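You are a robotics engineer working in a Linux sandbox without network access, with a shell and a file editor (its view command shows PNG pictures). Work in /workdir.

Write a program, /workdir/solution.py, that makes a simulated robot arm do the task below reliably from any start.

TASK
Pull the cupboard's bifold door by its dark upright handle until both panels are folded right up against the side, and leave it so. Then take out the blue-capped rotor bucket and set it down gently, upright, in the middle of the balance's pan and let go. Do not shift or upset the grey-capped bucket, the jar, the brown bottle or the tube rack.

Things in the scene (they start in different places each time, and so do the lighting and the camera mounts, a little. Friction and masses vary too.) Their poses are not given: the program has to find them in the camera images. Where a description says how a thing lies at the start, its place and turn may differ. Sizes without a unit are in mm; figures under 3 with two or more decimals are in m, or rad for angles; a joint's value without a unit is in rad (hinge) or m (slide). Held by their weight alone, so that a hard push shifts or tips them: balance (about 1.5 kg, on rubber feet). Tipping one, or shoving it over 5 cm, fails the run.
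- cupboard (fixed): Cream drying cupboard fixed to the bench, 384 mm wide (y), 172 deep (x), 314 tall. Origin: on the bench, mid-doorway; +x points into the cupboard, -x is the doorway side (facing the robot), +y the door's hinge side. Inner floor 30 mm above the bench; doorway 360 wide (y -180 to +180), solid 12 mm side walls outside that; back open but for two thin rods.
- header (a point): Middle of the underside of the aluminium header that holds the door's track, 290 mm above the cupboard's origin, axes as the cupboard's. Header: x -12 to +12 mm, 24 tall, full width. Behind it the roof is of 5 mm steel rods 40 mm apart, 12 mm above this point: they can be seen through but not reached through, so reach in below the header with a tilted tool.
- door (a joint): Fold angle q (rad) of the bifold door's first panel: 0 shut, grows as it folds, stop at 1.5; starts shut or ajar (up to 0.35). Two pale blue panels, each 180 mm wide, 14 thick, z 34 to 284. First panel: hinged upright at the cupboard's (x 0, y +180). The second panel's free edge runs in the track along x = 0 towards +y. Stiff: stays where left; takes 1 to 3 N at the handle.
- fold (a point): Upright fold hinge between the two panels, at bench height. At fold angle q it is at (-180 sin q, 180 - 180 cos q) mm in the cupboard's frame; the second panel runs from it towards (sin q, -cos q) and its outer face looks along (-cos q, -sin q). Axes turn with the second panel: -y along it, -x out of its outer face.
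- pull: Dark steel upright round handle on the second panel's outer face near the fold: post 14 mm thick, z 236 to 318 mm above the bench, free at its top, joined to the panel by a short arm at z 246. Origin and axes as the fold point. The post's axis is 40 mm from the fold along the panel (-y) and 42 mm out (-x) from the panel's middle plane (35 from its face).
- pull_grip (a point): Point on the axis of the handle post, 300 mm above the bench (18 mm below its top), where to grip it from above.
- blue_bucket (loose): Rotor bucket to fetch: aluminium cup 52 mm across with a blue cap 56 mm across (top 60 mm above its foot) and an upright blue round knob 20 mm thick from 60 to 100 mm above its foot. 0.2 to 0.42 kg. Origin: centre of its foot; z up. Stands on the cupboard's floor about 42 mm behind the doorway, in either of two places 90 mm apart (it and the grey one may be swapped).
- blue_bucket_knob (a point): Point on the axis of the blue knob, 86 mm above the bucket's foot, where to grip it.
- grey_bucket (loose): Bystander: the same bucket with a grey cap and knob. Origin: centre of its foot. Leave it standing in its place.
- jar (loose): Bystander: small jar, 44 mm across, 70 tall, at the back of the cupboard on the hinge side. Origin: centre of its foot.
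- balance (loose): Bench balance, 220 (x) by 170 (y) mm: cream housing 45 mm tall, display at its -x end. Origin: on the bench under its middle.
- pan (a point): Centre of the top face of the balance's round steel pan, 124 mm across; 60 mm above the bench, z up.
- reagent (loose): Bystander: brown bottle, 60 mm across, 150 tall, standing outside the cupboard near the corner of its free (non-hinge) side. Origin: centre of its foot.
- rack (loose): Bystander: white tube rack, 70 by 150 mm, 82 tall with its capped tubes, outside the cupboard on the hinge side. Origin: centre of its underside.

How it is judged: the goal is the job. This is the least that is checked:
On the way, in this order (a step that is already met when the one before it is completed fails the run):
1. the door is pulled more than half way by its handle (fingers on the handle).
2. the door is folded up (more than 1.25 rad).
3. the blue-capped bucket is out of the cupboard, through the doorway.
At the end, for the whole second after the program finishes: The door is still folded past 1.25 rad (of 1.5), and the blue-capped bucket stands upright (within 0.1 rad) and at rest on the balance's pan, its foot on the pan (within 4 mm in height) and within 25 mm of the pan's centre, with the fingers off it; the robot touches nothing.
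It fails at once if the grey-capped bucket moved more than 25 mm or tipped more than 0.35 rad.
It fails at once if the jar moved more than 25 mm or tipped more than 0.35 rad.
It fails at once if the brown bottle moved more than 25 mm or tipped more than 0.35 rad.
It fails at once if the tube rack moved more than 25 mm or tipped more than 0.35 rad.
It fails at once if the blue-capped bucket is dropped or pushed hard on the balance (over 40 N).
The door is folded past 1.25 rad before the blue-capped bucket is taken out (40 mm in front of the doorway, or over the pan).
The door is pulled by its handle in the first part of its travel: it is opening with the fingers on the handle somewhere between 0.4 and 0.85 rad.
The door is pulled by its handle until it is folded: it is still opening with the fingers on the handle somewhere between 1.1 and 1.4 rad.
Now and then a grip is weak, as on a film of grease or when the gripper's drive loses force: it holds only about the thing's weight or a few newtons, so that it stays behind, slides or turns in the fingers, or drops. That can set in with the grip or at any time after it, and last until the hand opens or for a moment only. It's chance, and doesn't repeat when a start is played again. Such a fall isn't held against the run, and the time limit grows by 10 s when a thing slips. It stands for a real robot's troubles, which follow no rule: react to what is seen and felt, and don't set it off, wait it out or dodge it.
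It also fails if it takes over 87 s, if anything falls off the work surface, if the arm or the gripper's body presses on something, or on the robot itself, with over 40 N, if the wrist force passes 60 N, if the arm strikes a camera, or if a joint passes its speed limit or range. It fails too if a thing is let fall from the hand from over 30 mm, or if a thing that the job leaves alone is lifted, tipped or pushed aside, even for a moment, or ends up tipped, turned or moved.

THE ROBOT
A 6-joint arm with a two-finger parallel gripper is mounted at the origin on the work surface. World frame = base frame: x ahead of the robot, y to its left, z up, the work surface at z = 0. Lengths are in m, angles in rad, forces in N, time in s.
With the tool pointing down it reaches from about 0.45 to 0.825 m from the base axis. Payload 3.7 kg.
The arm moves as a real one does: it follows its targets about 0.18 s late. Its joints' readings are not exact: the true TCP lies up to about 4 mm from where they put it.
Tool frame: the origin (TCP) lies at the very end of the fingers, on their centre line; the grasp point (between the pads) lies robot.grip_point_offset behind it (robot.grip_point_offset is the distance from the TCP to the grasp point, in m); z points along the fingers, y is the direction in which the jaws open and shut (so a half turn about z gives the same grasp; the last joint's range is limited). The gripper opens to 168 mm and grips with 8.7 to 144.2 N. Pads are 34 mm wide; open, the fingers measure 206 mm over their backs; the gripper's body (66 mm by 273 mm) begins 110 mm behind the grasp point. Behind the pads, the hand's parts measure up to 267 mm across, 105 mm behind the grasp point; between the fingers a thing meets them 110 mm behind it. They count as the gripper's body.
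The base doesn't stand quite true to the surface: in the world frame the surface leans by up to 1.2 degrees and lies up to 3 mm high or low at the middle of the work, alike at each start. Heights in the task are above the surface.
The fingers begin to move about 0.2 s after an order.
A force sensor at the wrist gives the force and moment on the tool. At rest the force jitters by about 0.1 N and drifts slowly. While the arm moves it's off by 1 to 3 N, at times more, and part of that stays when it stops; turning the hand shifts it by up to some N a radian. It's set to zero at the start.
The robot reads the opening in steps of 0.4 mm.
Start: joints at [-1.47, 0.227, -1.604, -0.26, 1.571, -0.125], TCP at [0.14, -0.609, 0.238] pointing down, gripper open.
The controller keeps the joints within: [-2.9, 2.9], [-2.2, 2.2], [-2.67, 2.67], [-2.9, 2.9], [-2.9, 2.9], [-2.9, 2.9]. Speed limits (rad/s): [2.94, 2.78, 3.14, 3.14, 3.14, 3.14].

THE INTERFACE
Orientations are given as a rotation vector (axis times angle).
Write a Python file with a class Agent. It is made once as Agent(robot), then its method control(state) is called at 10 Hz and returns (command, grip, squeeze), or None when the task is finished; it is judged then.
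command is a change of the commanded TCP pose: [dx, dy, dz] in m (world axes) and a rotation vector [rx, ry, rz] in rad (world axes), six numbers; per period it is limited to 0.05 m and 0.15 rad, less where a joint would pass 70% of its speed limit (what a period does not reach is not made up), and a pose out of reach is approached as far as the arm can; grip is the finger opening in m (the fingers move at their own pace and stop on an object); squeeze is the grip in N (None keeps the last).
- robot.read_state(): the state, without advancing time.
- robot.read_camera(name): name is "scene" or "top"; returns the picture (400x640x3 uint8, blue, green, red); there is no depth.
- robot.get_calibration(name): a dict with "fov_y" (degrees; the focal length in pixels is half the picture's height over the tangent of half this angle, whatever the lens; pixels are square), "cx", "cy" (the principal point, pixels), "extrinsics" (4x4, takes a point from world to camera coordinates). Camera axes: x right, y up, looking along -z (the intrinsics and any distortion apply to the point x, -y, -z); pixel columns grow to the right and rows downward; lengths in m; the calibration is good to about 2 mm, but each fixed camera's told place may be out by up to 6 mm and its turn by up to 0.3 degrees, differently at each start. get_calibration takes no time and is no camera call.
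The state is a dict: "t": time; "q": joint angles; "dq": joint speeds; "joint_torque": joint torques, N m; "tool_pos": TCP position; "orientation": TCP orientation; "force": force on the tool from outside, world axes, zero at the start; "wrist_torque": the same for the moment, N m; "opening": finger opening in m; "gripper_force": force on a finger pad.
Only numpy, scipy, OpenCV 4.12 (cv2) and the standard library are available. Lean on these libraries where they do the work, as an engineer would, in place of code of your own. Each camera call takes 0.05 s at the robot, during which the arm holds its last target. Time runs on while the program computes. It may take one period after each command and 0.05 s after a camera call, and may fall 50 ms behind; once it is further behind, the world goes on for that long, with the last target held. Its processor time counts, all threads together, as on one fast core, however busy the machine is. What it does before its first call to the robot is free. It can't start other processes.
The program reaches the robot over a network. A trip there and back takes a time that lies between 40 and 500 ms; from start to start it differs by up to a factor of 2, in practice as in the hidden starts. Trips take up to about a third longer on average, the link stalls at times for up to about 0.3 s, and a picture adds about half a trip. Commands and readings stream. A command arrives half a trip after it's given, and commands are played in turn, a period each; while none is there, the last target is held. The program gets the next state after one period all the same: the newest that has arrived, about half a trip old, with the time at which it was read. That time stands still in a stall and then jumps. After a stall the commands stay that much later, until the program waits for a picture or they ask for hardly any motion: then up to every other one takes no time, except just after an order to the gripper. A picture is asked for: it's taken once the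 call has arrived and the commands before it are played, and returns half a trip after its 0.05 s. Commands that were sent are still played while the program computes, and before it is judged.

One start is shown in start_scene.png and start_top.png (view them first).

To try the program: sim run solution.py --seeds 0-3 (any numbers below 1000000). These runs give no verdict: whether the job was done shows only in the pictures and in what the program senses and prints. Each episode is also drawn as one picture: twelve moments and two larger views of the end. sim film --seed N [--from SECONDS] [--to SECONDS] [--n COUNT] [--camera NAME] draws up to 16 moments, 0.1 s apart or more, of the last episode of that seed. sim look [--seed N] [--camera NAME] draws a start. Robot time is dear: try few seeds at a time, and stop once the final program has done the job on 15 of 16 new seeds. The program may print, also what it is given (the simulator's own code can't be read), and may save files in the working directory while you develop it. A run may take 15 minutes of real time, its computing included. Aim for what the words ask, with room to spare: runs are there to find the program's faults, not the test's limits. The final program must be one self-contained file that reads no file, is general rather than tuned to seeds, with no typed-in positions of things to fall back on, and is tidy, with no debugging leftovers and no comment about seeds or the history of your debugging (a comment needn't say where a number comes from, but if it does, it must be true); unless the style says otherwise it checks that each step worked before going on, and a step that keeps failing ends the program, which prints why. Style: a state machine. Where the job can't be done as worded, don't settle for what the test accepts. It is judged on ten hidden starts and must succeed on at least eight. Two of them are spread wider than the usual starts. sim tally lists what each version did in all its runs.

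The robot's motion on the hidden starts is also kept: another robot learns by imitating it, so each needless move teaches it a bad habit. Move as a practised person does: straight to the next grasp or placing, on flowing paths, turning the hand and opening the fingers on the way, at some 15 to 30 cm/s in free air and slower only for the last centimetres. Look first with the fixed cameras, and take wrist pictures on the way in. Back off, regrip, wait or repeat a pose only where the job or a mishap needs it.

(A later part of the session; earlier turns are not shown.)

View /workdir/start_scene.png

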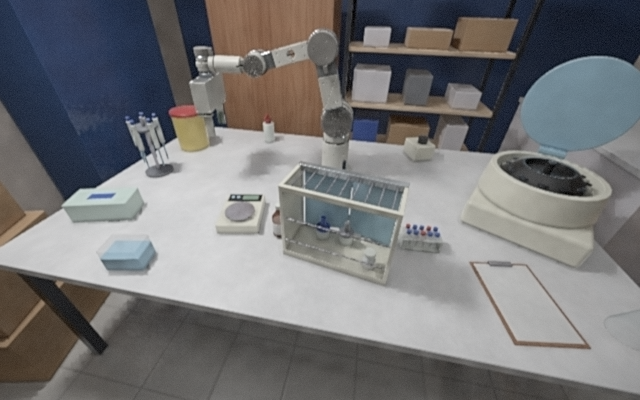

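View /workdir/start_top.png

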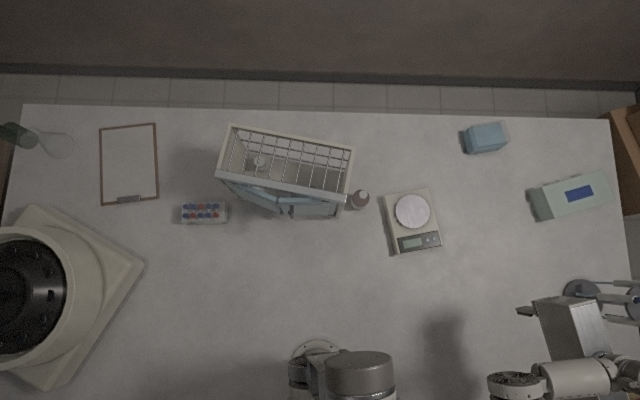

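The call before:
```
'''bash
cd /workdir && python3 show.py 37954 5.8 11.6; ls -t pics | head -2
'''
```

```text
 5.82 cmd -138.6   18.4 305.0    0   0 | meas -100.2  -35.7 306.6   -0   0 | F   2.2  -4.5  -2.1 | M -0.90  0.85 -0.13 | g  0/10 op 13.8 gf 10.0 | sh -0.0 -2.8 cpu 0.08
 5.91 cmd -142.3   33.6 305.0    0   0 | meas -111.1  -27.2 306.7   -0   0 | F   3.2  -4.3  -2.1 | M -0.80  0.75 -0.14 | g  0/10 op 13.8 gf 10.0 | sh -0.0 -2.8 cpu 0.14
 5.92 cmd -144.6   49.1 305.0    0   0 | meas -113.0  -25.4 306.7   -0   0 | F   2.5  -4.9  -1.7 | M -0.80  0.74 -0.14 | g  0/10 op 13.8 gf 10.0 | sh -0.0 -2.8 cpu 0.02
 6.12 cmd -145.8   64.8 305.0    0   0 | meas -129.7   -0.8 306.9   -0   0 | F   1.0  -3.1   0.8 | M -0.65  0.66 -0.13 | g  0/10 op 13.8 gf 10.0 | sh -0.0 -2.8 cpu 0.09
 6.22 cmd -146.0   80.2 305.0    0   0 | meas -135.0   12.0 306.9    0   0 | F   0.5  -0.6   0.5 | M -0.16  0.32 -0.15 | g  0/10 op 13.8 gf 10.0 | sh -0.0 -2.8 cpu 0.06
 6.32 cmd -145.5   93.2 305.0    0   0 | meas -137.6   20.1 306.9    0   0 | F   2.0  -4.0   6.6 | M -0.83  0.53 -0.13 | g  0/10 op 13.8 gf 10.0 | sh -0.0 -2.8 cpu 0.04
 6.41 cmd -144.7  103.2 305.0    0   0 | meas -139.9   30.2 306.8   -0   0 | F   2.0  -5.2   7.0 | M -0.83  0.57 -0.13 | g  0/10 op 13.8 gf 10.0 | sh -0.0 -2.8 cpu 0.04
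 6.52 cmd -144.0  110.3 305.0    0   0 | meas -143.0   46.0 306.2   -0   0 | F   0.4  -4.5   0.6 | M -0.72  0.39  0.01 | g  0/10 op 17.2 gf  1.1 | sh -0.0 -2.8 cpu 0.00
 6.62 cmd -144.0  110.3 307.3    0   0 | meas -145.0   61.7 305.5   -0   0 | F   1.7  -2.8   2.2 | M -0.73  0.54 -0.01 | g 46/10 op 29.9 gf  1.2 | sh -0.0 -2.8 cpu 0.00
 6.72 cmd -144.0  110.3 313.9    0   0 | meas -146.1   76.9 305.2    0   0 | F   0.0  -1.4   0.4 | M -0.38  0.31 -0.01 | g 46/10 op 33.7 gf  0.8 | sh -0.0 -2.8 cpu 0.00
 6.81 cmd -144.0  110.3 324.8    0   0 | meas -145.9   89.0 305.2    0  -0 | F  -0.6  -1.8   0.7 | M -0.29  0.18  0.00 | g 46/10 op 34.0 gf  0.7 | sh -0.0 -2.8 cpu 0.00
 6.92 cmd -144.0  110.3 335.7    0   0 | meas -145.1  100.3 305.2    0  -0 | F   0.1  -0.8   0.3 | M -0.21 -0.09  0.01 | g 46/10 op 34.0 gf  0.5 | sh -0.0 -2.8 cpu 0.00
 7.02 cmd -144.0  110.3 344.1    0   0 | meas -144.4  106.8 305.6    0   0 | F  -0.4   0.1  -1.6 | M -0.05 -0.00  0.02 | g 46/10 op 34.0 gf  0.4 | sh -0.0 -2.8 cpu 0.00
 7.11 cmd -144.0  110.3 350.1    0   0 | meas -144.3  108.8 307.9    0  -0 | F  -0.9   0.3  -0.4 | M  0.03 -0.03  0.00 | g 46/10 op 36.7 gf  0.0 | sh -0.0 -2.8 cpu 0.00
 7.20 cmd -144.0  110.3 353.6    0   0 | meas -144.1  109.1 313.1   -0  -0 | F  -1.4  -0.9  -0.8 | M -0.02  0.02  0.02 | g 46/10 op 44.5 gf  0.0 | sh -0.0 -2.8 cpu 0.00
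 7.32 cmd -144.0  110.3 355.0    0   0 | meas -143.7  109.3 324.5   -0   0 | F   0.0   0.6  -0.3 | M -0.03 -0.01  0.02 | g 46/10 op 46.0 gf  0.0 | sh -0.0 -2.8 cpu 0.00
 7.42 cmd -144.0  110.3 355.0    0   0 | meas -143.3  109.5 335.1   -0   0 | F   0.1   0.2   0.6 | M -0.00 -0.00  0.00 | g 46/10 op 46.0 gf  0.0 | sh -0.0 -2.8 cpu 0.00
 7.52 cmd -144.0  110.3 355.0    0   0 | meas -143.3  109.6 343.6   -0   0 | F  -0.5  -0.0   0.8 | M -0.02  0.00  0.02 | g 46/10 op 46.0 gf  0.0 | sh -0.0 -2.8 cpu 0.00
 7.61 cmd -144.0  110.3 355.0    0   0 | meas -143.5  109.7 349.1   -0   0 | F  -0.9  -0.4   0.7 | M -0.02 -0.00 -0.00 | g 46/10 op 46.0 gf  0.0 | sh -0.0 -2.8 cpu 0.00
 7.71 cmd -144.0  109.7 357.6    0   0 | meas -143.7  109.8 353.1   -0   0 | F  -0.9  -1.0   0.2 | M  0.01 -0.01  0.00 | g 46/10 op 46.0 gf  0.0 | sh -0.0 -2.8 cpu 0.29
 8.52 cmd -144.1  107.9 364.6    0   0 | meas -144.0  109.9 355.9   -0   0 | F  -0.4  -0.7   0.6 | M -0.03 -0.01  0.02 | g 46/10 op 46.0 gf  0.0 | sh -0.0 -2.8 cpu 0.00
 8.60 cmd -144.3  105.8 370.1    0   0 | meas -143.9  109.9 355.9   -0   0 | F  -0.6  -0.5   0.5 | M -0.05 -0.00  0.02 | g 46/10 op 46.0 gf  0.0 | sh -0.0 -2.8 cpu 0.00
 8.72 cmd -144.5  103.3 371.5   -0   0 | meas -144.2  109.9 356.5    0   0 | F  -0.3   0.4  -0.5 | M -0.04  0.01  0.02 | g 46/10 op 46.0 gf  0.0 | sh -0.0 -2.8 cpu 0.00
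 8.80 cmd -144.8  100.9 366.5   -0   0 | meas -144.4  109.7 358.8    0   0 | F  -0.8   0.3  -1.1 | M  0.01 -0.01  0.01 | g 46/10 op 46.0 gf  0.0 | sh -0.0 -2.8 cpu 0.00
 8.92 cmd -145.0   99.4 355.7   -0   0 | meas -144.1  108.0 365.1    0   0 | F  -1.6  -0.4   0.9 | M  0.02 -0.00  0.01 | g 46/10 op 46.0 gf  0.0 | sh -0.0 -2.8 cpu 0.00
 9.02 cmd -145.2   98.2 340.8    0  -0 | meas -143.8  105.6 369.3    0   0 | F  -0.2  -1.1   0.7 | M  0.00 -0.01  0.01 | g 46/10 op 46.0 gf  0.0 | sh -0.0 -2.8 cpu 0.00
 9.11 cmd -145.3   97.4 327.9    0  -0 | meas -143.8  103.3 370.2    0   0 | F  -0.5  -0.8   1.9 | M -0.03 -0.03 -0.01 | g 46/10 op 46.0 gf  0.0 | sh -0.0 -2.8 cpu 0.00
 9.20 cmd -145.4   97.3 317.9    0  -0 | meas -143.9  101.1 367.0   -0   0 | F  -0.4   0.2   1.3 | M -0.06  0.03  0.03 | g 46/10 op 46.0 gf  0.0 | sh -0.0 -2.8 cpu 0.00
 9.31 cmd -145.4   97.5 310.7    0  -0 | meas -144.5   99.4 357.7   -0   0 | F  -0.3  -0.3   0.6 | M -0.02 -0.01  0.01 | g 46/10 op 46.0 gf  0.0 | sh -0.0 -2.8 cpu 0.00
 9.41 cmd -145.4   97.5 306.4    0  -0 | meas -145.0   98.2 345.7   -0   0 | F  -0.4  -1.6   1.0 | M -0.02 -0.01  0.01 | g  0/10 op 46.0 gf  0.0 | sh -0.0 -2.8 cpu 0.00
 9.52 cmd -145.4   97.5 305.0    0   0 | meas -145.5   97.2 332.2   -0   0 | F  -0.3  -1.1  -0.1 | M -0.04  0.01  0.01 | g  0/10 op 46.0 gf  0.0 | sh -0.0 -2.8 cpu 0.00
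 9.62 cmd -145.4   97.5 305.0    0   0 | meas -145.8   96.9 322.3   -0   0 | F  -1.5  -1.3  -0.4 | M -0.03 -0.02  0.01 | g  0/10 op 46.0 gf  0.0 | sh -0.0 -2.8 cpu 0.00
 9.71 cmd -145.4   97.5 305.0    0   0 | meas -145.7   96.8 315.4   -0   0 | F  -0.9  -1.0  -0.2 | M  0.00 -0.03 -0.00 | g  0/10 op 46.0 gf  0.0 | sh -0.0 -2.8 cpu 0.00
 9.82 cmd -145.4   97.5 305.0    0   0 | meas -145.5   96.7 309.8   -0   0 | F  -0.4  -1.1  -0.5 | M -0.02 -0.01  0.01 | g  0/10 op 43.4 gf  0.0 | sh -0.0 -2.8 cpu 0.00
 9.91 cmd -145.4   97.5 305.0    0   0 | meas -145.4   96.7 307.4   -0   0 | F  -0.5  -0.9   0.3 | M -0.03  0.01  0.02 | g  0/10 op 31.4 gf  0.0 | sh -0.0 -2.8 cpu 0.00
10.01 cmd -145.4   97.5 305.0    0   0 | meas -145.2   96.9 306.7   -0   0 | F  -1.4   7.7   1.4 | M  2.54 -0.15  0.01 | g  0/10 op 16.5 gf  4.7 | sh -0.0 -2.8 cpu 0.00
10.12 cmd -145.3   99.8 305.0    0   0 | meas -145.1   97.5 306.6   -0   0 | F  -7.6  -1.3   7.4 | M -0.12 -1.90  0.03 | g  0/10 op 13.8 gf  9.6 | sh -0.0 -3.6 cpu 0.00
10.22 cmd -144.9  106.3 305.0    0   0 | meas -145.1   97.6 306.6    0   0 | F  -9.2  -1.1   9.2 | M -0.08 -2.34  0.03 | g  0/10 op 13.8 gf 10.0 | sh -0.0 -3.6 cpu 0.01
10.32 cmd -144.4  112.4 305.0    0   0 | meas -145.1   97.6 306.6    0   0 | F  -9.8  -0.9   9.4 | M -0.08 -2.48  0.02 | g  0/10 op 13.8 gf 10.0 | sh -0.0 -3.6 cpu 0.08
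10.42 cmd -144.1  116.0 305.0    0   0 | meas -145.1   97.8 306.6    0   0 | F  -7.9  -1.7   8.0 | M -0.17 -1.96  0.02 | g  0/10 op 13.8 gf 10.0 | sh -0.0 -3.6 cpu 0.10
10.52 cmd -143.9  117.2 305.0    0   0 | meas -145.0   99.4 306.5   -0   0 | F  -6.0  -3.6  10.3 | M -0.42 -1.54 -0.07 | g  0/10 op 13.8 gf 10.0 | sh -0.0 -3.6 cpu 0.06
10.62 cmd -143.9  117.2 305.0    0   0 | meas -144.6  103.7 306.5   -0   0 | F   0.1  -2.8   6.3 | M -0.57  0.10 -0.12 | g  0/10 op 13.8 gf 10.0 | sh -0.0 -3.6 cpu 0.05
10.70 cmd -143.9  117.2 305.0    0   0 | meas -144.1  108.1 306.5    0   0 | F   1.7  -3.1   5.5 | M -0.51  0.57 -0.12 | g  0/10 op 13.8 gf 10.0 | sh -0.0 -3.6 cpu 0.03
10.81 cmd -143.9  117.2 305.0    0   0 | meas -143.7  112.8 306.5    0   0 | F   3.0  -1.3   6.0 | M -0.37  0.81 -0.13 | g  0/10 op 13.8 gf 10.0 | sh -0.0 -3.6 cpu 0.12
10.92 cmd -143.9  117.2 305.0    0   0 | meas -143.5  115.1 306.5    0   0 | F   2.7  -2.6   6.4 | M -0.41  0.87 -0.13 | g 46/10 op 13.8 gf 10.0 | sh -0.0 -3.6 cpu 0.09
11.01 cmd -143.9  117.2 305.0    0   0 | meas -143.4  115.7 306.5    0   0 | F   3.1  -2.6   5.6 | M -0.49  0.95 -0.13 | g 46/10 op 13.8 gf 10.0 | sh -0.0 -3.6 cpu 0.09
11.11 cmd -143.9  117.2 307.7    0   0 | meas -143.4  115.8 306.5    0   0 | F   2.9  -2.7   5.5 | M -0.52  0.88 -0.15 | g 46/10 op 13.8 gf 10.0 | sh -0.0 -3.6 cpu 0.16
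11.21 cmd -143.6  117.3 315.6    0   0 | meas -143.4  115.8 306.5    0   0 | F   3.1  -2.7   5.1 | M -0.52  0.98 -0.13 | g 46/10 op 13.8 gf 10.0 | sh -0.0 -3.6 cpu 0.00
11.32 cmd -142.8  117.3 328.7    0   1 | meas -143.5  115.9 306.3    0   0 | F  -0.3  -1.4   0.1 | M -0.09  0.00  0.01 | g 46/10 op 16.5 gf  0.0 | sh -0.0 -3.6 cpu 0.00
11.42 cmd -141.1  115.4 342.7    1   1 | meas -144.1  116.2 306.0    0   0 | F  -0.3  -1.4  -0.7 | M  0.02 -0.02  0.01 | g 46/10 op 29.5 gf  0.0 | sh -0.0 -3.6 cpu 0.00
11.50 cmd -138.2  109.6 352.7    2   2 | meas -144.3  116.4 307.6    0   0 | F  -1.1  -0.2  -0.3 | M -0.02 -0.02  0.01 | g 46/10 op 41.5 gf  0.0 | sh -0.0 -3.6 cpu 0.00
film_78_17.png
film_78_16.png
```

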